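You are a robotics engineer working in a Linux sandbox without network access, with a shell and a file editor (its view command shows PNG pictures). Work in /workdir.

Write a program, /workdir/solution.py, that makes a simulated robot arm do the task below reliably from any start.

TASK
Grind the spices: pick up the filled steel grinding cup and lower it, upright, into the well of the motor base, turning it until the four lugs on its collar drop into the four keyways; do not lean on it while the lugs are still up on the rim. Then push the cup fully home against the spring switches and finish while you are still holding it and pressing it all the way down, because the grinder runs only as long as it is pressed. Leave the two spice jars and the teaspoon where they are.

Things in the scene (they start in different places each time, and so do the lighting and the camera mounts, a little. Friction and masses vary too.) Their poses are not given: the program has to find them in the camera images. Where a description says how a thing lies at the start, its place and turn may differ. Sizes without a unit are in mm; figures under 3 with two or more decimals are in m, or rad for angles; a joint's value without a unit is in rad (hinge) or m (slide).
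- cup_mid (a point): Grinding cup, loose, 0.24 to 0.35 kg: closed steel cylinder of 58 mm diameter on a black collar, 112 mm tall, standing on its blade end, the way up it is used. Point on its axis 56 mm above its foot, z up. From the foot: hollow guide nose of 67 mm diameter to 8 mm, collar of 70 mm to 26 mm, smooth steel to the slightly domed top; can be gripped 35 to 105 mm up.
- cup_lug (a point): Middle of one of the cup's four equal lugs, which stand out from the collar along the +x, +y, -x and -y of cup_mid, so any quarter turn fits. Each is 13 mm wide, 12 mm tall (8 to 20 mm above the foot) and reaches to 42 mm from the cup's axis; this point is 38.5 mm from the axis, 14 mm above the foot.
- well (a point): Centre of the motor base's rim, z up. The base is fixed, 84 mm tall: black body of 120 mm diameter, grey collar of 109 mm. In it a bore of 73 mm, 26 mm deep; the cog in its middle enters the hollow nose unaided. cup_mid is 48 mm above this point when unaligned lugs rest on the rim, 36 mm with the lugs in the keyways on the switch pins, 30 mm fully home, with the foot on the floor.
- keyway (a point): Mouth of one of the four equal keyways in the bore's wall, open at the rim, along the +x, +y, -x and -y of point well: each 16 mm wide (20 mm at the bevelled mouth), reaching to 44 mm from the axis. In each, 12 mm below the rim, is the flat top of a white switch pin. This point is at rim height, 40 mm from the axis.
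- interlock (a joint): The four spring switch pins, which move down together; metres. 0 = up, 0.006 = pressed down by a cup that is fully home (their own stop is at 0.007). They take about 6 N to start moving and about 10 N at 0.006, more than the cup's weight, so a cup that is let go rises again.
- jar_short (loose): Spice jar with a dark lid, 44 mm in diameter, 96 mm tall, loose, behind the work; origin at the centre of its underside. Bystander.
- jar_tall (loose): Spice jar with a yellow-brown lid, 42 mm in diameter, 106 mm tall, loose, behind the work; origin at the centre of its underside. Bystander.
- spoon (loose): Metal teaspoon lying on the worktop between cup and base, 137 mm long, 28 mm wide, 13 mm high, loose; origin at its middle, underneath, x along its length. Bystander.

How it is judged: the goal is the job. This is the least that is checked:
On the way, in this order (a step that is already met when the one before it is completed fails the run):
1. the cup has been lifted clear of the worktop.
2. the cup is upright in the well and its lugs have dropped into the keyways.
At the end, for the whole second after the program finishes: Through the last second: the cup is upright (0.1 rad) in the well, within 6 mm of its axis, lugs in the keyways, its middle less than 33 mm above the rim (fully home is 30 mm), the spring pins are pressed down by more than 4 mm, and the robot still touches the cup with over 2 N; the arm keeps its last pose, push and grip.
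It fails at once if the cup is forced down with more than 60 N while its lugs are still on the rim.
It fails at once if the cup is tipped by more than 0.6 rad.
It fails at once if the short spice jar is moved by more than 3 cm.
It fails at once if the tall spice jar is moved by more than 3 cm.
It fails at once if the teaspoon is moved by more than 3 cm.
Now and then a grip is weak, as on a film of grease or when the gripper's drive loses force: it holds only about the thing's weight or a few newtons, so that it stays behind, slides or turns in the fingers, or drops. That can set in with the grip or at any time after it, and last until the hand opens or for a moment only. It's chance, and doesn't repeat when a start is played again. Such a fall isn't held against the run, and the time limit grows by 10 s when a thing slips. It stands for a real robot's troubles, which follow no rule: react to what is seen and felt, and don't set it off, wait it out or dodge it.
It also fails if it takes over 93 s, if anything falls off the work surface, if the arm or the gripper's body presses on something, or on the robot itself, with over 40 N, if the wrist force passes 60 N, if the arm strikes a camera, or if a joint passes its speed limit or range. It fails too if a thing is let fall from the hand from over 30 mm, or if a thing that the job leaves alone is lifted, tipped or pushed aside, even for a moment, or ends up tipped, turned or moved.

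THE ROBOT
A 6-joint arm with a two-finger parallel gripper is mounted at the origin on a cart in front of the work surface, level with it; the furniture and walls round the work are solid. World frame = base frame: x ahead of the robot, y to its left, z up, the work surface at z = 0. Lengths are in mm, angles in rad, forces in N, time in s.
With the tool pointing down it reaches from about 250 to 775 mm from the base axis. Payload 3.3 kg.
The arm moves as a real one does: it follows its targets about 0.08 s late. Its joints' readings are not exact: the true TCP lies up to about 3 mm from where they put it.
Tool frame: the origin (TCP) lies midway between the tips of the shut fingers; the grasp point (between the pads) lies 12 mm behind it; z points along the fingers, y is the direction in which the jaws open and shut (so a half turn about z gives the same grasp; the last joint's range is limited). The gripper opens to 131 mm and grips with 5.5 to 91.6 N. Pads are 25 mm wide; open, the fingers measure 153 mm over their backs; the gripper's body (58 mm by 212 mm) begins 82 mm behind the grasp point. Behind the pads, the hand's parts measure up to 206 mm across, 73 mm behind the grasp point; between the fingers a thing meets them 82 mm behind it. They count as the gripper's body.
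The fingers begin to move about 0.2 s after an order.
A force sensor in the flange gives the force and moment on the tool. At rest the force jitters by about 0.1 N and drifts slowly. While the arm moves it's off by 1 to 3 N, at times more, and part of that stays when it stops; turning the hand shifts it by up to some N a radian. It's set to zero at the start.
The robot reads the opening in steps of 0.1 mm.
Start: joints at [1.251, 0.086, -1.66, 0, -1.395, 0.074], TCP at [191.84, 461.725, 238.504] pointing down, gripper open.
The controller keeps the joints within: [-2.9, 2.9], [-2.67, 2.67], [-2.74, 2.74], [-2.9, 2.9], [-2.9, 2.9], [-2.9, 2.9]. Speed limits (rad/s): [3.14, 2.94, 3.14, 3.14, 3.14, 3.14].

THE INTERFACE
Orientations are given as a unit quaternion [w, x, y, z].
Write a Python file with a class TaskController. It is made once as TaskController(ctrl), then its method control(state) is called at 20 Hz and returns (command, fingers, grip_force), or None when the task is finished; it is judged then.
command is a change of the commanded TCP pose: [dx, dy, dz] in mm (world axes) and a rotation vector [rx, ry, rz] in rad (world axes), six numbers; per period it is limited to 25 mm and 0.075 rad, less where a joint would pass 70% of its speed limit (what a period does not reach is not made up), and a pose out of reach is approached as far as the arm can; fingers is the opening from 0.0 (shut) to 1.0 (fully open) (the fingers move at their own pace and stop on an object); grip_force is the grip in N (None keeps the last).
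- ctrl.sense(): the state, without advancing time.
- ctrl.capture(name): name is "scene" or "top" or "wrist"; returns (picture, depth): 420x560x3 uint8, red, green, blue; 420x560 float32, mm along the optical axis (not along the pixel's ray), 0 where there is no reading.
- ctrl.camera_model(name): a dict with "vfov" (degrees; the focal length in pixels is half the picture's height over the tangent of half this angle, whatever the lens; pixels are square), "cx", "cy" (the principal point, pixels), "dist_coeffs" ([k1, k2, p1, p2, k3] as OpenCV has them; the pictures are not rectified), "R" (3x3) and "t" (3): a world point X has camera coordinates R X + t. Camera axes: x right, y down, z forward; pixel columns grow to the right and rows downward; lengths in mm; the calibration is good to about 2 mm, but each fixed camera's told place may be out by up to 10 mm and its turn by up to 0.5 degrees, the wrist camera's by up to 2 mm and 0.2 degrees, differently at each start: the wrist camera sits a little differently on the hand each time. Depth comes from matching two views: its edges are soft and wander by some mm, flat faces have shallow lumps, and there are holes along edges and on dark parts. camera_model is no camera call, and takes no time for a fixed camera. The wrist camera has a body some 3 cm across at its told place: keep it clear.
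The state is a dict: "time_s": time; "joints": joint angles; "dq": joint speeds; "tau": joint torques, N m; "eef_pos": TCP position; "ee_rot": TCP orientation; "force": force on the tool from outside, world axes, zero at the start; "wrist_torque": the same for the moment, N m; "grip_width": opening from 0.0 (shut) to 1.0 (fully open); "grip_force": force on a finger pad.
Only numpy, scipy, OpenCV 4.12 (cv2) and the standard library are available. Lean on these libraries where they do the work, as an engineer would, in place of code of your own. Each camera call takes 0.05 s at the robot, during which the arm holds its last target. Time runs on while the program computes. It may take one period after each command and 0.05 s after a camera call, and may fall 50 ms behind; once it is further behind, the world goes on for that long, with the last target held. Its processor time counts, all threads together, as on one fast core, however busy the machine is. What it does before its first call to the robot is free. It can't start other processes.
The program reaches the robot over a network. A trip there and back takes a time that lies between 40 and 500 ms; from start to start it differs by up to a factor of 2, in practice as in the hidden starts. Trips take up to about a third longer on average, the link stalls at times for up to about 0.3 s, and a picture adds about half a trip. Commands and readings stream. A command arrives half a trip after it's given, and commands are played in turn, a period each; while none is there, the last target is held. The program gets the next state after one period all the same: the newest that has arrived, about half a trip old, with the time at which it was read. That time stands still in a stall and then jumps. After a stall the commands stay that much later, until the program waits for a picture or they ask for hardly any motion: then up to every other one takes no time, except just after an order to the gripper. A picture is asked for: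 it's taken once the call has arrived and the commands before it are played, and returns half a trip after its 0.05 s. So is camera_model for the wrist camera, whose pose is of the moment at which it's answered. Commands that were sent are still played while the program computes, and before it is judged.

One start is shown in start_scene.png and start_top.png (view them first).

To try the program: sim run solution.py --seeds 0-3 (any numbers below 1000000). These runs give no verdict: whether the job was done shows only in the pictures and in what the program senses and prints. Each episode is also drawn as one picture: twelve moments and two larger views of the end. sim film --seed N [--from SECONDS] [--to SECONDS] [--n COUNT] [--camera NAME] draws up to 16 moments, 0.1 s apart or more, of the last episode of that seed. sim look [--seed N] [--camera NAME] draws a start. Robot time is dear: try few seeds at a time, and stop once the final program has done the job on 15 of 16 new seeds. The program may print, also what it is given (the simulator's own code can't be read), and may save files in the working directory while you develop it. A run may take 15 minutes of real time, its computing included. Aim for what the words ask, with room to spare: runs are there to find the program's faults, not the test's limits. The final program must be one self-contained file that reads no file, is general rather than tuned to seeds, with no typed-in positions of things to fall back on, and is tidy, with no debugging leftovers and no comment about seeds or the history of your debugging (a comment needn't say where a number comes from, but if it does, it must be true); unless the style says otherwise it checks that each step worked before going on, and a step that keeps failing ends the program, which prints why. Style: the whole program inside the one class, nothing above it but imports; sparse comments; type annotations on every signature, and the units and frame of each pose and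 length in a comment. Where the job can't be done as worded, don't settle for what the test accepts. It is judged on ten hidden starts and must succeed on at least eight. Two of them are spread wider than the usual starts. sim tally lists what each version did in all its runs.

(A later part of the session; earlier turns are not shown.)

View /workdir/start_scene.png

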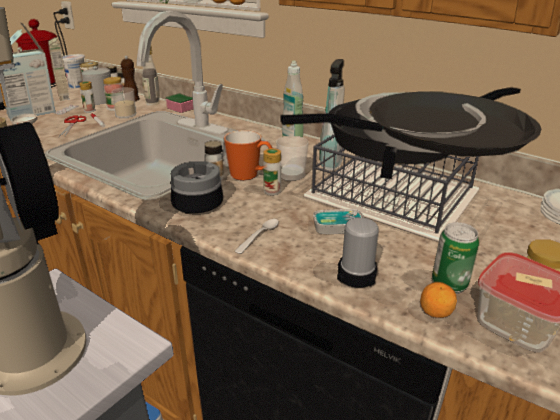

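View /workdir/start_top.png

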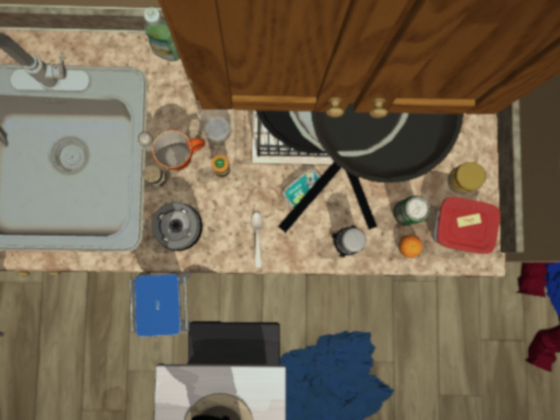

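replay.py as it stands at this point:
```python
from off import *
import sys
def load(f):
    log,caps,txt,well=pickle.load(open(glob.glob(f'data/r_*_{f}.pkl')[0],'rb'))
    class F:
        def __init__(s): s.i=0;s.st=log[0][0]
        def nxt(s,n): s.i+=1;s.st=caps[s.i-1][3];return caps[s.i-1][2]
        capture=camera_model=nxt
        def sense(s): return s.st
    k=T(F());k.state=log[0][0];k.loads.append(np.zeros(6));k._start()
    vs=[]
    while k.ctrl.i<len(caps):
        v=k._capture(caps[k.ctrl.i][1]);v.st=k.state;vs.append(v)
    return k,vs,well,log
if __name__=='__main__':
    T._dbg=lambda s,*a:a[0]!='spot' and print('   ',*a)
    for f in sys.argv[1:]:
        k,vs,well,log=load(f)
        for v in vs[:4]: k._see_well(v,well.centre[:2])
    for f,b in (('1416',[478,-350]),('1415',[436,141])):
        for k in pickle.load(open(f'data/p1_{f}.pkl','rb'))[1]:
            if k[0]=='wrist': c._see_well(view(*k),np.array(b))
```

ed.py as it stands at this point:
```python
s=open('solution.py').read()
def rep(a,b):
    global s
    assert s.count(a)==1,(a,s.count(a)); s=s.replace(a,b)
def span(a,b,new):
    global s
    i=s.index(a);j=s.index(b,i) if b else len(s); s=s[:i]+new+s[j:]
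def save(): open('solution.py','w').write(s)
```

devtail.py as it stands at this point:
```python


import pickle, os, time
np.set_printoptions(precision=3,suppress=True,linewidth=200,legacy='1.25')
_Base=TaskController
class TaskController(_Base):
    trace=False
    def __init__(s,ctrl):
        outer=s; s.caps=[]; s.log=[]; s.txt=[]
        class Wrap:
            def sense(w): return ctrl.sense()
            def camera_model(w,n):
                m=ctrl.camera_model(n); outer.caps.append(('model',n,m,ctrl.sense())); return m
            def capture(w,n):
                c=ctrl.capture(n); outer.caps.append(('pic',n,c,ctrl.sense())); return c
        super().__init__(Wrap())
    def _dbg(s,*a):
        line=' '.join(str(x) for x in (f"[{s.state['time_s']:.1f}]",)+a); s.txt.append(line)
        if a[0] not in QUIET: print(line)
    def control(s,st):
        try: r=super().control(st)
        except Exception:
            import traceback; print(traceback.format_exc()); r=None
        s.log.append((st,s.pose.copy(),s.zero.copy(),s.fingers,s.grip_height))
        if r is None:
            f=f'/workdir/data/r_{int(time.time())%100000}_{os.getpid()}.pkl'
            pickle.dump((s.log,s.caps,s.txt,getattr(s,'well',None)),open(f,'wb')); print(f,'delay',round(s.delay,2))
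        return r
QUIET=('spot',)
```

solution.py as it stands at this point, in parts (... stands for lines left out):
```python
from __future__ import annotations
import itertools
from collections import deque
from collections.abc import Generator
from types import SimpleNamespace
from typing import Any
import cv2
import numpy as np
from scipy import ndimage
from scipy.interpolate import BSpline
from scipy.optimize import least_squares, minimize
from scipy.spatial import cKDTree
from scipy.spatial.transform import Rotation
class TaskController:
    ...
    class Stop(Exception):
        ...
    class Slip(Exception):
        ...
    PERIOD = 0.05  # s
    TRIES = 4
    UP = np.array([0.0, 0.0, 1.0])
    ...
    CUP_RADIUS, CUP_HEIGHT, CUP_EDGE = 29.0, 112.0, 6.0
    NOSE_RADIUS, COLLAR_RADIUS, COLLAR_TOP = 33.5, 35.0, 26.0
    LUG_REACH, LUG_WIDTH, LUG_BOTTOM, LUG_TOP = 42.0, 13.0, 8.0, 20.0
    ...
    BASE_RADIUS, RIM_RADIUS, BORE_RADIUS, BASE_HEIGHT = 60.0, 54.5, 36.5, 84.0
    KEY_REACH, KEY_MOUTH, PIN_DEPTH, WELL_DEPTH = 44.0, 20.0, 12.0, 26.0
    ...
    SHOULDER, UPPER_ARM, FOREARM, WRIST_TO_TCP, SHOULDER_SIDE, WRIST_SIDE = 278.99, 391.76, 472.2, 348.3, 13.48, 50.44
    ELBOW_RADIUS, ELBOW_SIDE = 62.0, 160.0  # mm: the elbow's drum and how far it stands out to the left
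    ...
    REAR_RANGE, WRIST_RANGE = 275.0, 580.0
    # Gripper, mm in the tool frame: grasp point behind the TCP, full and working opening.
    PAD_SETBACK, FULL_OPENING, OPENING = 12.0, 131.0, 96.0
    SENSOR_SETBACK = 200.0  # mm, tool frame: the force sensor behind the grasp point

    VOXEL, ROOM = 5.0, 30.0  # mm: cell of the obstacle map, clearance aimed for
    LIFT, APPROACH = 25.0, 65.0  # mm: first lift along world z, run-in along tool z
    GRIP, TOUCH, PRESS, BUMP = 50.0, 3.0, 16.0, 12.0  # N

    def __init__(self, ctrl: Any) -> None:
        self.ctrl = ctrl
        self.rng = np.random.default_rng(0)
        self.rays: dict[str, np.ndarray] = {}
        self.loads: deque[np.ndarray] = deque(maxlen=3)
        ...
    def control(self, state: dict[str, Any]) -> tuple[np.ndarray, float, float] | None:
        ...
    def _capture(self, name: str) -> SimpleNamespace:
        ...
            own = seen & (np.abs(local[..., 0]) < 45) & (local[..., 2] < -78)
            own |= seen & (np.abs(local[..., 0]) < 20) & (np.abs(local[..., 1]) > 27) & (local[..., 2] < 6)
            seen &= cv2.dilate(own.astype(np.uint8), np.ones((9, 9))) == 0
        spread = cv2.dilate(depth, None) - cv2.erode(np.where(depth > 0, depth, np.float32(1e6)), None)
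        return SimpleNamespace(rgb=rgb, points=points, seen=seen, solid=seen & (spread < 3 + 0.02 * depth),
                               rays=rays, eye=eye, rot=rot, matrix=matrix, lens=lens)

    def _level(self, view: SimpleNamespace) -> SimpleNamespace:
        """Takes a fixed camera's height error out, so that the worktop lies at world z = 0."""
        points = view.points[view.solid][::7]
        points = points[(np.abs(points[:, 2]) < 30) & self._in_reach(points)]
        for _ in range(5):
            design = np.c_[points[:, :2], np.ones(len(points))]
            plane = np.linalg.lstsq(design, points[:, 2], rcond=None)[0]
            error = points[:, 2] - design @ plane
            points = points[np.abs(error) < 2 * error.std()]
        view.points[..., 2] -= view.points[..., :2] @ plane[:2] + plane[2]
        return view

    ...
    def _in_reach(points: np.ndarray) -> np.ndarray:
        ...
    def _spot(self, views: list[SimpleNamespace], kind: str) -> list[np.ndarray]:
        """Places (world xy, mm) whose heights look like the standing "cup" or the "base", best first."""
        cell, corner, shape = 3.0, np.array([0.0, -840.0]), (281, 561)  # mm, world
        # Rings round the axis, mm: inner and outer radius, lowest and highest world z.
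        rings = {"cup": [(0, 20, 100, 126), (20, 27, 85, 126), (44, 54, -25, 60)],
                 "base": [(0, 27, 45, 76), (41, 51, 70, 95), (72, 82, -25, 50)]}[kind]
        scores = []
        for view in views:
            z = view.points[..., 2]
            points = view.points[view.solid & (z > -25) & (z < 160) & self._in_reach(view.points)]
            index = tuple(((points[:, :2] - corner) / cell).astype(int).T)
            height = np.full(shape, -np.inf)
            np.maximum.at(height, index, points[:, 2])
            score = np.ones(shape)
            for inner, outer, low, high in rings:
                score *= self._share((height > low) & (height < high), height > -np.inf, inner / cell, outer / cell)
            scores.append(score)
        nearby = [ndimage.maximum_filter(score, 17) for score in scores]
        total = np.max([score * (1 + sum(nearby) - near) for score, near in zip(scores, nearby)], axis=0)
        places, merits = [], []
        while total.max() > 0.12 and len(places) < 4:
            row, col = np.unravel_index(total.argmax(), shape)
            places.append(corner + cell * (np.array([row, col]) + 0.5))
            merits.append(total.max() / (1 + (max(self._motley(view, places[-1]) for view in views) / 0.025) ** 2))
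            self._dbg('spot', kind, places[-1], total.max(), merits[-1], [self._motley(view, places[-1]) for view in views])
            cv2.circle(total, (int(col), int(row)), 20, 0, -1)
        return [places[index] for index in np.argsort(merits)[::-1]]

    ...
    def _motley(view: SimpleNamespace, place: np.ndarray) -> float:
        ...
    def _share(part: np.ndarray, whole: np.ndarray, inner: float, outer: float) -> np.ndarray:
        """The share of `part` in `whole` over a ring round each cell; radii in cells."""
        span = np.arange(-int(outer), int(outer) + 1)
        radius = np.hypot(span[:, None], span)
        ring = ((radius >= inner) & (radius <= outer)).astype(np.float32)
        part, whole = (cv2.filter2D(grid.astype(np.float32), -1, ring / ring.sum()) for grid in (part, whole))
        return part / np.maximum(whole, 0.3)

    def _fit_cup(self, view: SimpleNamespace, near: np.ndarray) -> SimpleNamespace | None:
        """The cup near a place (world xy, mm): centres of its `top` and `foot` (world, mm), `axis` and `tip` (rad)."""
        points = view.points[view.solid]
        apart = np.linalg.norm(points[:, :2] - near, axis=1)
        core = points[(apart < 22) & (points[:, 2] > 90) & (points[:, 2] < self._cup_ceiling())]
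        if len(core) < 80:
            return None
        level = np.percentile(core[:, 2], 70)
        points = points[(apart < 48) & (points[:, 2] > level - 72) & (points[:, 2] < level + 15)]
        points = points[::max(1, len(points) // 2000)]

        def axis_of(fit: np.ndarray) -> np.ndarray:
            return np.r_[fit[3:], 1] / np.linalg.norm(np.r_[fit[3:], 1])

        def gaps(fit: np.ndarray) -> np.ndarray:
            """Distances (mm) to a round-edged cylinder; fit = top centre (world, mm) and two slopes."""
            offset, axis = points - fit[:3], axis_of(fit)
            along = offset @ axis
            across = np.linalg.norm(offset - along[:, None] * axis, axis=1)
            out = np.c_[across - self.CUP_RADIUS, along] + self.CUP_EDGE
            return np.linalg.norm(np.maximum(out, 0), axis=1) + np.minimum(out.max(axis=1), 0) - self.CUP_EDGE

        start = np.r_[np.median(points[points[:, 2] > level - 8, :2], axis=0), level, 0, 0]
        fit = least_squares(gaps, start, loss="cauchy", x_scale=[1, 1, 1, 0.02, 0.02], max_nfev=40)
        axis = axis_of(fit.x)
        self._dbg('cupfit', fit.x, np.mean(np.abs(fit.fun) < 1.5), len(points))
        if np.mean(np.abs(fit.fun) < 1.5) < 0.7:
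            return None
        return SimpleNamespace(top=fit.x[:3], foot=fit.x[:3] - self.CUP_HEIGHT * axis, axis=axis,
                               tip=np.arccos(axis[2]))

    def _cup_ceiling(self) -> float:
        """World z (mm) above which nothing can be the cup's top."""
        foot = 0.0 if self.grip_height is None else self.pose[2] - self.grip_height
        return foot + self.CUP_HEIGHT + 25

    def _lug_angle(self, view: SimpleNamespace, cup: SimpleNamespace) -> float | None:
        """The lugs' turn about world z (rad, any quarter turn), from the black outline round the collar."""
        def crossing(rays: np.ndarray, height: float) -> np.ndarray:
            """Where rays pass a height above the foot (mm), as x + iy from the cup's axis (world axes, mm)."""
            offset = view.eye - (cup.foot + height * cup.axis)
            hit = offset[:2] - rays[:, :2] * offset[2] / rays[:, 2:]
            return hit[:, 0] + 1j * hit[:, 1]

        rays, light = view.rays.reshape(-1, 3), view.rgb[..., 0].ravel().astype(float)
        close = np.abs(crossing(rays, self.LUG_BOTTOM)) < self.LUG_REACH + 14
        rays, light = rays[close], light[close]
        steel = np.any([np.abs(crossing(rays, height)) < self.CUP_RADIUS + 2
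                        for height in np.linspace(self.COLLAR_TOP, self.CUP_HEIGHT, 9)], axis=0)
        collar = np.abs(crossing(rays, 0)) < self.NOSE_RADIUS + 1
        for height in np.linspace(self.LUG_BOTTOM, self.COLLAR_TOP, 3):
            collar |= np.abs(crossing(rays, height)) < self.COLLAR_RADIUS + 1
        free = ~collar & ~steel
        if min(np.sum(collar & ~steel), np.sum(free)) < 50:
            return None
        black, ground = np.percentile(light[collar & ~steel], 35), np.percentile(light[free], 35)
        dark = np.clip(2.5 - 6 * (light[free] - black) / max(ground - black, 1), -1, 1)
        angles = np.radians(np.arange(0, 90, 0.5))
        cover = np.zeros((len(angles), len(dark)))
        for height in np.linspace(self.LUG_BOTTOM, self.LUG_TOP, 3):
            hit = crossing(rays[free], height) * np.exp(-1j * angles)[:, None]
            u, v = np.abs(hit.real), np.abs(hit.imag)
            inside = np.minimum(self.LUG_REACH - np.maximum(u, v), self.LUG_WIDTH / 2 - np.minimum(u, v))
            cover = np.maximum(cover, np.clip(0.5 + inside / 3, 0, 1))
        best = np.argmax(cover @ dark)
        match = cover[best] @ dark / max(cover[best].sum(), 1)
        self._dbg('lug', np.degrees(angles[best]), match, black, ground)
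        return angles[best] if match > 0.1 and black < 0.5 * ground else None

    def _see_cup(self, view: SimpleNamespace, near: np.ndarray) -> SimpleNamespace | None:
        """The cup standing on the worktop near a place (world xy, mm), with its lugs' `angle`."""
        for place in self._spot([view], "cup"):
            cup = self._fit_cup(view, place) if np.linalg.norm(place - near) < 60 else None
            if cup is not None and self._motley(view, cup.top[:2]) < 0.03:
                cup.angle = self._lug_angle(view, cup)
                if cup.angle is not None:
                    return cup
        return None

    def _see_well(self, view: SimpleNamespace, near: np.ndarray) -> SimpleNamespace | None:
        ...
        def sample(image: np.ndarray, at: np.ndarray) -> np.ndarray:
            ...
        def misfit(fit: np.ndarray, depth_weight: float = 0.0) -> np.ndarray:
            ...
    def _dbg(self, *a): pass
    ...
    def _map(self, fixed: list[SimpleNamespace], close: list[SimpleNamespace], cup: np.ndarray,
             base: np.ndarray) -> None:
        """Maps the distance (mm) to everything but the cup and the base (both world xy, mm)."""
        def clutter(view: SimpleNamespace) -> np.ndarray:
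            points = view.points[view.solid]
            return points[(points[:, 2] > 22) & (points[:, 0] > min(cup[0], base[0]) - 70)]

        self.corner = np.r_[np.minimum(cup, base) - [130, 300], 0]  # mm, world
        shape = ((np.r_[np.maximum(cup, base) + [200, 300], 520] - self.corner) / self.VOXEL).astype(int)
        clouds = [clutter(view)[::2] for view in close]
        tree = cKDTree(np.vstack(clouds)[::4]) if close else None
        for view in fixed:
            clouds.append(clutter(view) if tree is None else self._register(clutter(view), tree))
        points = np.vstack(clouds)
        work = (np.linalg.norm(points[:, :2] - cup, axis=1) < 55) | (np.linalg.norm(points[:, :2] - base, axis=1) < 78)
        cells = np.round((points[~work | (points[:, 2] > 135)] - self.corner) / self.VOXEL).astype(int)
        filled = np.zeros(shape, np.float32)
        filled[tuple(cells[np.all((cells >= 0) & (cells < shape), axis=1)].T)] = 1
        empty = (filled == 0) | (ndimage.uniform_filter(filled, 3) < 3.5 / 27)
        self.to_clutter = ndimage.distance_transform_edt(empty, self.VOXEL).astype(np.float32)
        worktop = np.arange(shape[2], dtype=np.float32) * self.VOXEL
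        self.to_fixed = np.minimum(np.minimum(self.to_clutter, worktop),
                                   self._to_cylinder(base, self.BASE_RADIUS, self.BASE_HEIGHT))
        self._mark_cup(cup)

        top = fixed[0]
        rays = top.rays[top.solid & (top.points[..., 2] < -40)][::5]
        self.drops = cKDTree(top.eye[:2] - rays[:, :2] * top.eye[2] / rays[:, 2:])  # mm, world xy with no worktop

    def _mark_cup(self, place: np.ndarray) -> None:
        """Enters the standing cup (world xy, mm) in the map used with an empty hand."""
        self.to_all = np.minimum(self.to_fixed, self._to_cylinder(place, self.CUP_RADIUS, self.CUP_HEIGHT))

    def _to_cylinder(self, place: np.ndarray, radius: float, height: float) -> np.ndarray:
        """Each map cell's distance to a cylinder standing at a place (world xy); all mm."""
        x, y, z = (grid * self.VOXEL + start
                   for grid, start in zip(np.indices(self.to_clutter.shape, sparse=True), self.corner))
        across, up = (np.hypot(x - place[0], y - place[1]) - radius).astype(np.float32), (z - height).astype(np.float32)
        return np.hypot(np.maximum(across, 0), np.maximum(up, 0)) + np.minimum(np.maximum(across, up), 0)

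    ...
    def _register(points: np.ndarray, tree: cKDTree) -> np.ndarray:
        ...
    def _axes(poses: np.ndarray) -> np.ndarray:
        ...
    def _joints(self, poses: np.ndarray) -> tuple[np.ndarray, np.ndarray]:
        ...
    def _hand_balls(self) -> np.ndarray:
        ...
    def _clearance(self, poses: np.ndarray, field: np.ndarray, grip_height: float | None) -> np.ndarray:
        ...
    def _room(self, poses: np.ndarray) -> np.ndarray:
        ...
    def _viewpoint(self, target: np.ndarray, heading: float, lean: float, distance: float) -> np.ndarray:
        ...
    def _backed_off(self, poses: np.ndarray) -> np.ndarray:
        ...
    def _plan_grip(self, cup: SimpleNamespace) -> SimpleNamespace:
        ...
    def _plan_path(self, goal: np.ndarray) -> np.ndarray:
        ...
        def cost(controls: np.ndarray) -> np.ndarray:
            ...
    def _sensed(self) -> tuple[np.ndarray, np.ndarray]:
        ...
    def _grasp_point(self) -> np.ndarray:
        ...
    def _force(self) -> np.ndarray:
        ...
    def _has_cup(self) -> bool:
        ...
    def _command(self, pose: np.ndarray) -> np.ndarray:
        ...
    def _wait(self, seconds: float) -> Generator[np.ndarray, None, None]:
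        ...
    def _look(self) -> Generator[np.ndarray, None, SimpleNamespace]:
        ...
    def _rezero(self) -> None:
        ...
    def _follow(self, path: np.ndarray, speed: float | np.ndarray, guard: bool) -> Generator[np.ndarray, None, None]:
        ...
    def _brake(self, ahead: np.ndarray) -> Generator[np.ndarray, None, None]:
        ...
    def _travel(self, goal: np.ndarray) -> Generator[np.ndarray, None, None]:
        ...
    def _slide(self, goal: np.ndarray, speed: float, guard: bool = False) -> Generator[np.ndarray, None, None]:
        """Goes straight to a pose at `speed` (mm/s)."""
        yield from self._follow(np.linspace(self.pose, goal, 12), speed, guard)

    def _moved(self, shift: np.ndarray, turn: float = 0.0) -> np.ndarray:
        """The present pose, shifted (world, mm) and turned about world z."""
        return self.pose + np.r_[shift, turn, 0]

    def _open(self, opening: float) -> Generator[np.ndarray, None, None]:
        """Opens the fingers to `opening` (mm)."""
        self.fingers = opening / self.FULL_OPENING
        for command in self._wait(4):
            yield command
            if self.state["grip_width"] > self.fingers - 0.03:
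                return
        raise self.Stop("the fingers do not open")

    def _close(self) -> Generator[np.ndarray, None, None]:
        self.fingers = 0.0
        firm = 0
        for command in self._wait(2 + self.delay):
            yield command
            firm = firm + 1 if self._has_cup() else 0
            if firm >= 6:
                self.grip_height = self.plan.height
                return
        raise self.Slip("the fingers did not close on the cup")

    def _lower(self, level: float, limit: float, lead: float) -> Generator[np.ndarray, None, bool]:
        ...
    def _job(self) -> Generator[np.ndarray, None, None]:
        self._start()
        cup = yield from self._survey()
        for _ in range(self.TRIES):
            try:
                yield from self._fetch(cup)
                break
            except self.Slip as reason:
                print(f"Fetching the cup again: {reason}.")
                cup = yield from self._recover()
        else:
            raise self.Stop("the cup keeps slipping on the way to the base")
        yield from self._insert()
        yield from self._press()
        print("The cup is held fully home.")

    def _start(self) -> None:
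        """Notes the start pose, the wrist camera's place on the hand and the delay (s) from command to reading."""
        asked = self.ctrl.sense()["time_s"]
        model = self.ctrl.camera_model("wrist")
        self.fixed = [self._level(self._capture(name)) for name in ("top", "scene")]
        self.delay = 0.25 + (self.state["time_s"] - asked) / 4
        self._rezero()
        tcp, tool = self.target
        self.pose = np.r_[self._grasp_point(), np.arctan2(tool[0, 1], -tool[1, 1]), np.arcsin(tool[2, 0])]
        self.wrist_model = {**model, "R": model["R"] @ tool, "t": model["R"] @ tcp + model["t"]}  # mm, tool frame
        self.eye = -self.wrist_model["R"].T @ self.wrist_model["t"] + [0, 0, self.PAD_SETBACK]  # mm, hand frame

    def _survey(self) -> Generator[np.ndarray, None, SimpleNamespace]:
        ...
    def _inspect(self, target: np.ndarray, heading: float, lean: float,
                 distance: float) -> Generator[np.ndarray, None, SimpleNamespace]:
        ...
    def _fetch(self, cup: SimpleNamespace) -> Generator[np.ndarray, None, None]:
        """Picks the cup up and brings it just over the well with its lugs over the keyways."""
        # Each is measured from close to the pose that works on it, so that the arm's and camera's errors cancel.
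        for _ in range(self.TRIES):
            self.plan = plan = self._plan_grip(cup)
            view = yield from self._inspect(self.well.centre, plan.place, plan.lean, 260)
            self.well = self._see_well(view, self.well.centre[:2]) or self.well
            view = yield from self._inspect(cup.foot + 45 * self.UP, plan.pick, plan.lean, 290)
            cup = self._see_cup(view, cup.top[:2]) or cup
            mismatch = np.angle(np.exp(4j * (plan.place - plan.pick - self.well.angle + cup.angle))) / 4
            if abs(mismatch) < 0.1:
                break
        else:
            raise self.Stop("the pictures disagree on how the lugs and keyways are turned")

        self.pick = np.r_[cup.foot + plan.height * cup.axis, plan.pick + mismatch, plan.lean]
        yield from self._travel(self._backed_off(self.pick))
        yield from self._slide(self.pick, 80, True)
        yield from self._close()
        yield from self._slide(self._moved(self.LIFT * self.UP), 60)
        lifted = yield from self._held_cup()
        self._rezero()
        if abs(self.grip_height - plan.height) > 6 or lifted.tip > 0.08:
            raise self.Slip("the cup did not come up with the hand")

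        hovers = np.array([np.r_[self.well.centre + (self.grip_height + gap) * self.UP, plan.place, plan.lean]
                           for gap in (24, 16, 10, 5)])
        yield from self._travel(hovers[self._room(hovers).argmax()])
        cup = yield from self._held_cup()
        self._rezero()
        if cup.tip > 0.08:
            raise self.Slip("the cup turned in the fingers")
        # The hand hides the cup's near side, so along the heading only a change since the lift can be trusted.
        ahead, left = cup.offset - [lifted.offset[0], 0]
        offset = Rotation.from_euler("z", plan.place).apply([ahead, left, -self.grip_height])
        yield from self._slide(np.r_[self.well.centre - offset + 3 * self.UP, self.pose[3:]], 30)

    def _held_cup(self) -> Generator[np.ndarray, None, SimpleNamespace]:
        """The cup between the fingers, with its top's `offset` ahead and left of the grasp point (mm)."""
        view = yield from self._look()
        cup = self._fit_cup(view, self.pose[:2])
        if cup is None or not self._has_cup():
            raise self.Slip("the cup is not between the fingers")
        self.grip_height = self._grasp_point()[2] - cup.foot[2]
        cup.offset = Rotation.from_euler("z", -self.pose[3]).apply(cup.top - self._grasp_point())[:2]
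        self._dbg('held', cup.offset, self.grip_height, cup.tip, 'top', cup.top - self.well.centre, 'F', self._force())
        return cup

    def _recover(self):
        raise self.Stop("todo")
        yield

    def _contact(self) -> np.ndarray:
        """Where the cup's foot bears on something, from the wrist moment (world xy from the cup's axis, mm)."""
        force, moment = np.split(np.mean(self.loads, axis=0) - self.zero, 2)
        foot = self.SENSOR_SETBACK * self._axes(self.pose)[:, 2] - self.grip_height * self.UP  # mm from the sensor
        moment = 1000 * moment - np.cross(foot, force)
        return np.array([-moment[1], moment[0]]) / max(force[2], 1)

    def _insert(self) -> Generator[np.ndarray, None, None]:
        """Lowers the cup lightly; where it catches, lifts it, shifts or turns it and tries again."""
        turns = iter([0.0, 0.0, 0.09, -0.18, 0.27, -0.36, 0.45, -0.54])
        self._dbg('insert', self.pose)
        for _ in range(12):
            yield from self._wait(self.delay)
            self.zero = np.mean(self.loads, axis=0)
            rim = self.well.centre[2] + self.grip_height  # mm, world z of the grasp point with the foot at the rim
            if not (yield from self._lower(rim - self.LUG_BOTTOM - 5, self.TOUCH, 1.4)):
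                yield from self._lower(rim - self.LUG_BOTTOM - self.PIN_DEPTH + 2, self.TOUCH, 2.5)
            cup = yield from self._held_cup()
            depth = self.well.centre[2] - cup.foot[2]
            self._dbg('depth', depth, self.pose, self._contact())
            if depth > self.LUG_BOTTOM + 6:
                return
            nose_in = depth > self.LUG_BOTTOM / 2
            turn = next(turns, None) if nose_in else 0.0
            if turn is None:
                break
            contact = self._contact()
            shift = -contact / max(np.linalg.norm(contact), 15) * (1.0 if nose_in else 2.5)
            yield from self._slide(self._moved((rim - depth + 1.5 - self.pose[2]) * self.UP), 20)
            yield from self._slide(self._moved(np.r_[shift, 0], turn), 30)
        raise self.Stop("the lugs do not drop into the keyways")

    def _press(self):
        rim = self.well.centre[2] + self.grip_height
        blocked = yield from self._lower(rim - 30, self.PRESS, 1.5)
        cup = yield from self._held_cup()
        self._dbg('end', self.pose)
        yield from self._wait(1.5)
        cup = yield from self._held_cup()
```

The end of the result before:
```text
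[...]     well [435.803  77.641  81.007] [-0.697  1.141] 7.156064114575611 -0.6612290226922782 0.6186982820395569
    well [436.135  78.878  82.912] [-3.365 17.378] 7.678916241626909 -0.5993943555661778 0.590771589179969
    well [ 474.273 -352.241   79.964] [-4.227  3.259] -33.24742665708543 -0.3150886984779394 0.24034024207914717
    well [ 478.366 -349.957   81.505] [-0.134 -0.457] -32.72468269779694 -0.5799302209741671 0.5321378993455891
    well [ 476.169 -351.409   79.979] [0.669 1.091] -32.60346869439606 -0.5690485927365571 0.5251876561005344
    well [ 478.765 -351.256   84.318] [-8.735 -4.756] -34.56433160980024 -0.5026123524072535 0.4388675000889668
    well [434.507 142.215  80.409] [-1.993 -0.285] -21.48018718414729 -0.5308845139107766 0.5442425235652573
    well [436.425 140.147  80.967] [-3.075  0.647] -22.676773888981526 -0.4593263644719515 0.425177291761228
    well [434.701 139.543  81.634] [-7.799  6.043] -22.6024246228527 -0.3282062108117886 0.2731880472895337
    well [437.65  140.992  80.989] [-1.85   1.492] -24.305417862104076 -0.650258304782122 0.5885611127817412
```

```bash
cd /workdir; python3 - <<'E'
from replay import *
k,vs,well,log=load('1786')
v=vs[2];print(k._spot([v],'base'))
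Z,C=hmap(v.points,v.solid,v.rgb,330,550,-40,180,2)
z=cm(v.points[...,2],-20,120);z[~v.solid]=0
cv2.imwrite('m.png',np.hstack([cv2.resize(cm(Z,-20,120),(420,420),interpolation=0),z]))
E
```

View /workdir/m.png

```text
    spot base [439.5  61.5] 0.23583552269265454 0.17674277548120224 [np.float64(0.014455604703919454)]
[array([439.5,  61.5])]
```

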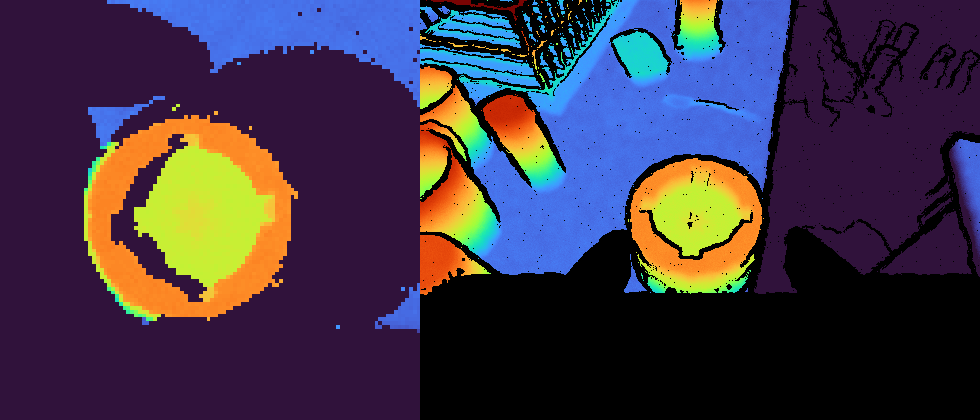

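```bash
cd /workdir; python3 - <<'E'
from ed import *
span("        # Rings round the axis","        scores = []",'''        # Rings round the axis (inner and outer radius, lowest and highest world z) and a radius that is free, mm.
        rings, free = {"cup": ([(0, 20, 100, 128), (20, 27, 85, 128)], 44),
                       "base": ([(0, 27, 45, 76), (41, 51, 70, 95)], 70)}[kind]
''')
rep("            score = np.ones(shape)\n","            score = 1 - self._share(height > 55, height > -np.inf, free / cell, (free + 10) / cell)\n")
span("    def _fit_cup(","        points = view.points[view.solid]",'''    def _fit_cup(self, view: SimpleNamespace, near: np.ndarray, highest: float) -> SimpleNamespace | None:
        """The cup near a place (world xy, mm), its foot at most `highest` (world z, mm).

        Gives the centres of its `top` and `foot` (world, mm), its `axis` and its `tip` from upright (rad).
        """
''')
rep("self._cup_ceiling())]","highest + self.CUP_HEIGHT)]")
span("    def _cup_ceiling","    def _lug_angle","")
rep("self._fit_cup(view, place) if","self._fit_cup(view, place, 30) if")
rep("self._fit_cup(view, self.pose[:2])\n","self._fit_cup(view, self.pose[:2], self.pose[2] - 35)\n")
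rep("self._mark_cup(cup)\n","self._mark_cup(np.r_[cup, self.CUP_HEIGHT])\n")
span("    def _mark_cup","    def _to_cylinder",'''    def _mark_cup(self, top: np.ndarray) -> None:
        """Enters the cup, by the centre of its top (world, mm), in the map used with an empty hand."""
        self.to_all = np.minimum(self.to_fixed, self._to_cylinder(top[:2], self.CUP_RADIUS, top[2]))

''')
span("        for _ in range(self.TRIES):\n            try:","    def _start",'''        for _ in range(self.TRIES):
            try:
                yield from self._retake(cup) if cup.foot[2] > self.BASE_HEIGHT / 2 else self._fetch(cup)
                yield from self._insert()
                yield from self._press()
                print("The cup is held fully home.")
                return
            except self.Slip as reason:
                print(f"Taking a new grip: {reason}.")
                yield from self._let_go()
                cup = yield from self._find_again()
        raise self.Stop("the cup keeps slipping")

''')
rep("""        self.pick = np.r_[cup.foot + plan.height * cup.axis, plan.pick + mismatch, plan.lean]
        yield from self._travel(self._backed_off(self.pick))
        yield from self._slide(self.pick, 80, True)
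        yield from self._close()
""","""        yield from self._grip(cup, plan.pick + mismatch)
        self.pick = self.pose
""")
rep("""    def _held_cup(""",'''    def _grip(self, cup: SimpleNamespace, heading: float) -> Generator[np.ndarray, None, None]:
        """Takes the planned grip on the cup from a heading."""
        pitch = np.arcsin(cup.axis @ [np.cos(heading), np.sin(heading), 0]) if cup.tip > 0.06 else 0.0
        pose = np.r_[cup.foot + self.plan.height * cup.axis, heading, self.plan.lean - pitch]
        if np.linalg.norm(pose[:2] - self.pose[:2]) > 12:
            yield from self._travel(self._backed_off(pose))
        yield from self._slide(pose, 80, True)
        yield from self._close()
        self.grip_height = self.plan.height

    def _retake(self, cup: SimpleNamespace) -> Generator[np.ndarray, None, None]:
        """Grips a cup that stands in or on the base; unless it is in the keyways, lifts it over the well again."""
        if self._depth(cup) > self.KEYED:
            cup.foot[:2], cup.axis = self.well.centre[:2], self.UP
        yield from self._grip(cup, self.plan.place)
        if self._depth(cup) <= self.KEYED:
            above = np.r_[self.well.centre + (self.grip_height + 5) * self.UP, self.plan.place, self.plan.lean]
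            yield from self._slide(self._moved((above[2] - self.pose[2]) * self.UP), 30)
            yield from self._slide(above, 40)

    def _depth(self, cup: SimpleNamespace) -> float:
        """How far the cup's foot is below the rim (world z, mm)."""
        return self.well.centre[2] - cup.foot[2]

    def _held_cup(''')
rep("""                self.grip_height = self.plan.height
                return
""","""                return
""")
span("    def _recover(","    def _contact",'''    def _let_go(self) -> Generator[np.ndarray, None, None]:
        """Opens the hand, first setting down a cup that hangs in it or easing it off the springs."""
        try:
            cup = yield from self._held_cup()
            if self._depth(cup) > -1 and np.linalg.norm(cup.foot[:2] - self.well.centre[:2]) < self.BASE_RADIUS:
                pressed = self._depth(cup) - self.LUG_BOTTOM - self.PIN_DEPTH
                yield from self._slide(self._moved(max(pressed, 0) * self.UP), 20)
            elif cup.foot[2] > 5:
                yield from self._travel(np.r_[self.pick[:2], self.grip_height + 6, self.pick[3:]])
                yield from self._lower(self.grip_height - 4, self.TOUCH, 2.5)
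        except self.Slip as reason:
            print(f"Opening the hand where it is: {reason}.")
        self.grip_height = None
        yield from self._open()

    def _find_again(self) -> Generator[np.ndarray, None, SimpleNamespace]:
        """Finds the cup that has left the hand, in the base or on the worktop."""
        view = yield from self._look()
        self._rezero()
        cup = self._fit_cup(view, self.pose[:2], self.BASE_HEIGHT + 10)
        if cup is not None and cup.foot[2] > self.BASE_HEIGHT / 2:
            self._mark_cup(cup.top)
            return cup
        places = [cup.top[:2]] if cup else self._spot(self._overview(), "cup")
        for place in places[:2]:
            self._mark_cup(np.r_[place, self.CUP_HEIGHT])
            view = yield from self._inspect(np.r_[place, 50], self.pose[3], 0.6, 310)
            if cup := self._see_cup(view, place):
                break
        else:
            self._mark_cup(self.well.centre + self.CUP_HEIGHT * self.UP)
            view = yield from self._inspect(self.well.centre + 50 * self.UP, self.plan.place, self.plan.lean, 290)
            cup = self._fit_cup(view, self.well.centre[:2], self.BASE_HEIGHT + 10)
        if cup is None or cup.tip > 0.4:
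            raise self.Stop("the cup is not standing anywhere in sight")
        self._mark_cup(cup.top)
        return cup

''')
rep('self.fixed = [self._level(self._capture(name)) for name in ("top", "scene")]','self.fixed = self._overview()')
rep('''    def _level(''','''    def _overview(self) -> list[SimpleNamespace]:
        return [self._level(self._capture(name)) for name in ("top", "scene")]

    def _level(''')
rep("for index in np.argsort(merits)[::-1]]","for index in np.argsort(merits)[::-1] if merits[index] > 0.2]")
span("    def _open(","        for command in self._wait(4)",'''    def _open(self) -> Generator[np.ndarray, None, None]:
        self.fingers = self.OPENING / self.FULL_OPENING
''')
span("    def _insert(",None,'''    def _insert(self) -> Generator[np.ndarray, None, None]:
        """Lowers the cup lightly; where it catches, lifts it, shifts or turns it and tries again."""
        turns = iter([0.0, 0.09, -0.18, 0.09, 0.18, -0.36])
        self._dbg('insert', self.pose)
        for _ in range(10):
            yield from self._wait(self.delay)
            rim = self.well.centre[2] + self.grip_height  # mm, world z of the grasp point with the foot at the rim
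            if rim - self.pose[2] > self.KEYED:
                return
            if self.pose[2] > rim:
                self.zero = np.mean(self.loads, axis=0)
            if not (yield from self._lower(rim - self.LUG_BOTTOM - 5, self.TOUCH, 1.4)):
                yield from self._lower(rim - self.KEYED - 3, self.TOUCH, 2.5)
            depth = self._depth((yield from self._held_cup()))
            self._dbg('depth', depth, self.pose, self._contact())
            if depth > self.KEYED:
                return
            nose_in = depth > self.LUG_BOTTOM / 2
            turn = next(turns, None) if nose_in else 0.0
            if turn is None:
                break
            contact = self._contact()
            shift = -contact / max(np.linalg.norm(contact), 15) * (1.0 if nose_in else 2.5)
            yield from self._slide(self._moved((self._grasp_point()[2] + 2 - self.pose[2]) * self.UP), 20)
            yield from self._slide(self._moved(np.r_[shift, 0], turn), 30)
        raise self.Stop("the lugs do not drop into the keyways")

    def _press(self) -> Generator[np.ndarray, None, None]:
        """Pushes well past the springs' force, and checks by sight and by force that the cup stays on the floor."""
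        for _ in range(2):
            home = self.well.centre[2] - self.WELL_DEPTH + self.grip_height  # mm, world z of the grasp point
            yield from self._lower(home - 5, self.PRESS, 1.6)
            cup = yield from self._held_cup()
            self._dbg('end', self._depth(cup), self.pose)
            if self._depth(cup) > self.WELL_DEPTH - 2 and self._force()[2] > self.PRESS - 2:
                return
            if self._force()[2] < 8 or self.grip_height < 50:
                break
        raise self.Slip("the cup does not stay fully home")
''')
rep("""    GRIP, TOUCH""","""    KEYED = 14.0  # mm of the foot below the rim, reached only with the lugs in the keyways
    GRIP, TOUCH""")
rep("50.0, 3.0, 16.0, 12.0","50.0, 3.0, 18.0, 12.0")
save()
E
python3 - <<'E'
s=open('/workdir/devtail.py').read()
s=s.replace("    def control(s,st):","""    def _job(s):
        yield from super()._job()
        if HOLD:
            yield from s._wait(1.0)
            s._dbg('after1s', s._force())
    def control(s,st):""").replace("QUIET=('spot',)","QUIET=('spot','cupfit');HOLD=True").replace("print(line)","print(line[:60] if a[0]=='path' else line)")
open('/workdir/devtail.py','w').write(s)
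E
cat solution.py devtail.py > dev.py; sim run dev.py --seeds 0-3
```

```text
seed 0: ran (93.47 s, 1.38 s of it while the program computed)
  peaks (forces smoothed over 0.04 s; joint_speed as a share of its limit): {'wrist_N': 32.89, 'joint_speed': 0.47}
  printed:
    [6.1] lug 2.0 0.5768978060379301 22.0 135.0
    [6.1] path 25.0 63.48529 0.12153468477899992 [[408.0, 97.8, 
    [10.0] well [ 443.339 -277.138   83.847] [0.839 0.362] -44.16460789524673 -0.6321290431156146 0.6071746218396696
    [10.0] plan namespace(merit=-6.238821298598435, lean=0.55, height=74.0, pick=0.6544984694978735, place=-0.15122593616635138, rooms=(38.007355, 32.4037))
    [12.2] well [ 441.71  -278.022   82.831] [ 2.21  -0.522] -44.85697076990453 -0.6439643338333684 0.6311478241926316
    [12.2] path 25.0 29.15476 0.32689131449724806 [[391.3, -275.
    [15.2] lug 2.5 0.7686665163471431 13.0 116.5
    [20.4] held [ 1.76  -1.045] 74.82116299820197 0.01590984170196254 top [ 33.209 329.659  53.599] F [ 0.492  0.306 -2.423]
    [20.4] path 21.0 21.0 0.3218629135875042 [[472.8, 51.4, 99.2
    [24.9] held [-3.542 -3.815] 74.80661743107312 0.022414747643209214 top [ -4.089  -3.102 135.408] F [ 1.444 -3.031  0.224]
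    [25.8] insert [ 447.526 -275.049  160.638   -0.151    0.55 ]
    [32.0] held [-3.569 -3.226] 74.78959259231007 0.01836065032074786 top [  2.323   0.142 110.893] F [-2.453  0.611  8.974]
    [32.0] depth 1.0879101655346517 [ 447.526 -275.049  155.352   -0.151    0.55 ] [ 5.122 22.865]
    [43.6] held [-3.808 -3.738] 74.80035676644309 0.02061262399011595 top [  0.937  -2.833 102.679] F [-1.954 -1.141  3.758]
    [43.6] depth 9.297026229581917 [ 446.943 -277.489  147.711   -0.151    0.55 ] [ 7.801 33.986]
    [50.1] held [-3.556 -3.397] 74.80678286198237 0.017034782460407558 top [  1.292  -3.514 102.059] F [-4.43   1.356  9.791]
    [50.1] depth 9.924585175146191 [ 446.719 -278.468  146.483   -0.151    0.55 ] [25.131 12.743]
    [55.5] held [-3.782 -3.5  ] 74.7872867045718 0.018994354666972593 top [  0.265  -4.329 102.456] F [-2.052  2.26   7.947]
    [55.5] depth 9.523933775627498 [ 445.827 -278.92   147.511   -0.061    0.55 ] [ 16.82  -53.552]
    [61.0] held [-4.681 -3.134] 74.90943789394709 0.01086395835253204 top [ -0.852  -2.308 103.403] F [-1.259 -0.688  7.833]
    [61.0] depth 8.59082440753076 [ 445.527 -277.968  147.813   -0.241    0.55 ] [10.045 45.711]
    [83.0] held [-4.539 -3.371] 75.00170267160836 0.014125223550068903 top [-1.501 -3.733 95.298] F [-0.512  0.065  0.141]
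    [83.0] depth 16.690716538966896 [ 445.312 -278.945  140.74    -0.151    0.55 ] [105.386   6.511]
    [90.7] held [-3.817 -3.215] 74.80751820973973 0.013316988048444446 top [ 0.134 -4.013 86.076] F [-11.838   6.443  32.604]
    [90.7] end 25.914555915741687 [ 445.307 -278.938  128.854   -0.151    0.55 ]
    The cup is held fully home.
    [91.6] after1s [-12.065   6.305  32.574]
    /workdir/data/r_18544_1941.pkl delay 0.71
seed 1: ran (46.12 s, 1.54 s of it while the program computed)
  peaks (forces smoothed over 0.04 s; joint_speed as a share of its limit): {'wrist_N': 32.45, 'joint_speed': 0.47}
  printed:
    [1.2] path 25.0 84.21111 0.10270156760657628 [[191.7, 461.5,
    [6.1] lug 31.5 0.7641008089284973 32.0 140.0
    [6.1] path 25.0 63.069267 0.08720565756063735 [[368.6, -311.
    [9.8] well [454.798  78.169  80.358] [0.298 1.669] 39.846543077991356 -0.5822794144482152 0.5855462243057609
    [9.8] plan namespace(merit=-3.922246374874567, lean=0.55, height=74.0, pick=0.06544984694978735, place=0.21112450482027842, rooms=(49.497475, 110.67972))
    [9.8] path 25.0 48.0 0.12111782988392435 [[377.6, 129.2, 196
    [13.4] well [454.18   81.072  81.737] [-0.32  -1.428] 41.286073321410115 -0.6074485715966261 0.6239894859559654
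    [13.4] path 25.0 28.339306 0.21585683225871904 [[413.0, 47.2
    [16.2] lug 32.0 0.7515337774877303 32.0 138.0
    [20.8] held [-3.408  4.426] 73.59339684724098 0.012609740110986891 top [ -13.721 -391.687   54.11 ] F [ 0.295 -0.075 -3.028]
    [20.8] path 21.0 21.0 0.10249155397452554 [[444.2, -314.8, 9
    [24.7] held [-3.791  4.463] 73.51943959178321 0.009494185193626124 top [ -4.737   4.136 136.124] F [ 0.338 -0.193  0.382]
    [25.6] insert [455.49   76.788 158.256   0.211   0.55 ]
    [29.7] held [-3.064  4.482] 73.52208606840244 0.013604003138331289 top [ -1.845  -0.921 109.184] F [-1.213  4.386  7.917]
    [29.7] depth 2.8052485867579833 [455.49   76.788 151.781   0.211   0.55 ] [ -4.716 -34.34 ]
    [38.5] held [-3.458  3.892] 73.55610426983039 0.007731558992749962 top [-2.547  0.702 94.692] F [ 0.022 -0.082  0.101]
    [38.5] depth 17.30491362171348 [455.83   79.265 138.259   0.211   0.55 ] [-22.862  17.324]
    [43.5] held [-3.3    4.349] 73.3910579801492 0.013347064501696222 top [-0.741  1.493 85.534] F [-11.974  -4.181  27.685]
    [43.5] end 26.45611673414048 [455.785  79.255 126.42    0.211   0.55 ]
    The cup is held fully home.
    [44.5] after1s [-12.006  -4.002  27.712]
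    /workdir/data/r_18513_1943.pkl delay 0.54
seed 2: ran (67.21 s, 1.51 s of it while the program computed)
  peaks (forces smoothed over 0.04 s; joint_speed as a share of its limit): {'wrist_N': 14.22, 'joint_speed': 0.46}
  printed:
    [1.5] path 25.0 75.498344 0.11587390765992524 [[191.7, 461.5
    [5.9] lug 57.00000000000001 0.6194437841622581 23.0 144.0
    [5.9] path 25.0 39.37004 0.13473819223470698 [[479.6, 36.2, 
    [8.8] well [ 428.862 -275.444   83.939] [1.362 2.056] -37.53634586317237 -0.6268384711274698 0.6085211002385821
    [8.8] plan namespace(merit=-11.043800980812762, lean=0.55, height=74.0, pick=-0.2617993877991494, place=-0.34097355912073146, rooms=(46.160797, 25.495098))
    [11.2] well [ 426.22  -275.01    80.678] [-1.28  2.49] -38.375626134357674 -0.6434940446858344 0.6360993687181372
    [13.9] lug 56.5 0.49289298917395763 27.0 102.0
    [18.8] held [-3.453 -3.389] 74.7488832793566 0.01961993147021993 top [128.112 292.26   54.356] F [ 0.19   0.285 -2.412]
    [18.8] path 20.0 20.0 0.1861513332607012 [[558.2, 20.3, 97.0
    [22.6] held [-3.194 -3.209] 74.82144797639752 0.017384140883318598 top [ -4.143  -1.905 135.751] F [-0.422 -0.282 -0.176]
    [23.5] insert [ 427.049 -271.899  158.5     -0.341    0.55 ]
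    [27.4] held [-2.878 -3.013] 74.71278441799103 0.017715131223019067 top [ -2.154   0.82  112.145] F [-1.854  1.994 10.537]
    [27.4] depth -0.16303702083115468 [ 427.049 -271.899  154.486   -0.341    0.55 ] [ 3.915 47.566]
    [30.6] held [-2.468 -3.146] 74.64290123062442 0.020591942002878713 top [ -1.578   0.669 112.057] F [-1.028 -1.828  8.362]
    [30.6] depth -0.08109692030400595 [ 426.844 -274.391  155.681   -0.341    0.55 ] [11.602 31.705]
    [35.8] held [-3.758 -3.176] 74.72032251532971 0.021493571974841582 top [ -4.664  -3.486 109.092] F [ 4.411 -1.553  0.292]
    [35.8] depth 2.882098850383045 [ 425.966 -276.763  152.642   -0.341    0.55 ] [ 17.544 -38.454]
    [40.0] held [-4.175 -3.253] 74.65741963499606 0.027177387560676235 top [ -5.655  -3.609 108.532] F [7.39  1.939 3.81 ]
    [40.0] depth 3.426342572628002 [ 425.585 -274.723  150.792   -0.341    0.55 ] [-15.369 -26.533]
    [46.5] held [-3.187 -3.368] 74.65078303745727 0.012242310924402582 top [ -2.849  -1.866 104.441] F [ 0.257 -6.348  6.331]
    [46.5] depth 7.550914977286311 [ 427.319 -273.532  146.703   -0.341    0.55 ] [-15.973  22.508]
    [48.8] held [-2.822 -3.15 ] 74.63340597878775 0.012286692219706807 top [ -2.458  -1.789 104.458] F [-0.073 -8.461  6.736]
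    [48.8] depth 7.533272120049702 [ 427.898 -274.348  149.778   -0.341    0.55 ] [-17.604  27.801]
    [51.3] held [-3.897 -3.164] 74.70812214344394 0.0232335032517232 top [ -1.972  -1.116 104.532] F [ 2.884 -5.724  3.789]
    [51.3] depth 7.437346839671534 [ 428.433 -275.193  149.778   -0.251    0.55 ] [39.002 28.908]
    [56.9] held [-2.936 -3.277] 74.63628179538 0.01545552787983301 top [ -1.771  -3.017 103.759] F [-3.416  0.04   9.016]
    [56.9] depth 8.227506093618615 [ 427.59  -275.903  145.887   -0.431    0.55 ] [ -3.107 -37.58 ]
    [60.6] held [-3.497 -3.38 ] 74.65298868471615 0.01558274448406813 top [ -2.512  -1.561 103.073] F [ 2.044 -6.037  7.535]
    [60.6] depth 8.913176607938368 [ 427.807 -275.153  146.773   -0.341    0.55 ] [ 5.115 38.163]
    [63.6] held [-3.063 -3.411] 74.6693561917078 0.01936473536679973 top [ -1.733  -3.258 104.974] F [0.805 1.824 8.262]
    [63.6] depth 7.005165879986208 [ 427.674 -276.144  148.418   -0.161    0.55 ] [ -6.136 -16.152]
    Stopped: the lugs do not drop into the keyways.
    /workdir/data/r_18536_1942.pkl delay 0.64
seed 3: ran (76.28 s, 1.54 s of it while the program computed)
  peaks (forces smoothed over 0.04 s; joint_speed as a share of its limit): {'wrist_N': 37.18, 'joint_speed': 0.48}
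  printed:
    [1.4] path 25.0 43.78908 0.08508785051145537 [[191.7, 461.5,
    [6.4] lug 82.0 0.5851569745881784 43.44999999999999 149.0
    [6.4] path 25.0 43.78908 0.12297881671795892 [[434.5, -266.8
    [10.1] well [435.606  78.08   80.847] [-0.894  1.58 ] 8.415601960354971 -0.6644382476680425 0.6076391112609634
    [10.1] plan namespace(merit=-17.862235421708633, lean=0.82, height=62.0, pick=-0.06544984694978735, place=-1.349739870839654, rooms=(30.207973, 84.85281))
    [12.6] well [435.668  78.936  83.276] [2.168 8.436] 5.121899054860757 -0.6294224399237759 0.6010499358372384
    [12.6] path 25.0 36.05772 0.07942623999643467 [[414.5, 142.0
    [17.4] lug 81.5 0.577189218391758 22.0 139.0
    [22.3] held [-0.804 -0.281] 60.91397346339957 0.013529574712820286 top [  81.061 -340.721   53.633] F [-0.053 -0.171 -3.696]
    [22.3] path 21.0 21.0 0.05220840665241677 [[517.4, -261.3, 8
    [29.6] held [-0.702 -0.12 ] 60.7777103622968 0.01345031865987625 top [ -0.251   1.009 136.125] F [-0.466 -0.5    0.341]
    [30.5] insert [435.763  79.062 147.054  -1.35    0.82 ]
    [38.5] held [-0.989 -0.042] 60.74769536476134 0.01753613125244691 top [ -0.188   0.428 100.407] F [ 0.932 -4.89   2.642]
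    [38.5] depth 11.576268976546146 [435.763  79.062 132.599  -1.35    0.82 ] [-39.799  -0.029]
    [48.8] held [-0.818 -0.399] 60.77993499972304 0.013748406599545042 top [ 0.036 -0.122 98.687] F [ 0.161 -5.396  3.472]
    [48.8] depth 13.301925688300585 [436.344  77.156 128.977  -1.35    0.82 ] [-30.73   -9.525]
    [58.0] held [-0.106 -0.209] 60.769195654186646 0.006290949398750438 top [  0.309  -2.183 100.054] F [-7.643  0.05   3.577]
    [58.0] depth 11.94368695093219 [435.681  76.85  129.326  -1.26    0.82 ] [-56.948 -16.18 ]
    [61.0] held [ 0.004 -0.225] 60.683472513115845 0.00918374872197922 top [  1.579  -2.376 103.168] F [-4.511  1.392 11.817]
    [61.0] depth 8.82762144589384 [436.643  77.124 134.102  -1.44    0.82 ] [21.143  2.69 ]
    [67.9] held [-0.051 -0.142] 60.75717042662991 0.008766025681098579 top [-0.224 -2.033 94.705] F [0.355 3.452 2.24 ]
    [67.9] depth 17.290617076634447 [435.65   77.062 126.96   -1.35    0.82 ] [ 27.551 -18.689]
    [73.6] held [ 0.03  -0.213] 60.677830692998825 0.005690179513917072 top [-0.022 -2.434 85.693] F [-12.34   18.031  33.72 ]
    [73.6] end 26.30537337244101 [435.247  78.532 114.861  -1.35    0.82 ]
    The cup is held fully home.
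    [74.6] after1s [-12.445  18.04   33.662]
    /workdir/data/r_18540_1945.pkl delay 0.61
seed 0 drawn, picture: /workdir/pics/film_15_0.png
seed 1 drawn, picture: /workdir/pics/film_15_1.png
seed 2 drawn, picture: /workdir/pics/film_15_2.png
seed 3 drawn, picture: /workdir/pics/film_15_3.png
4 run
```

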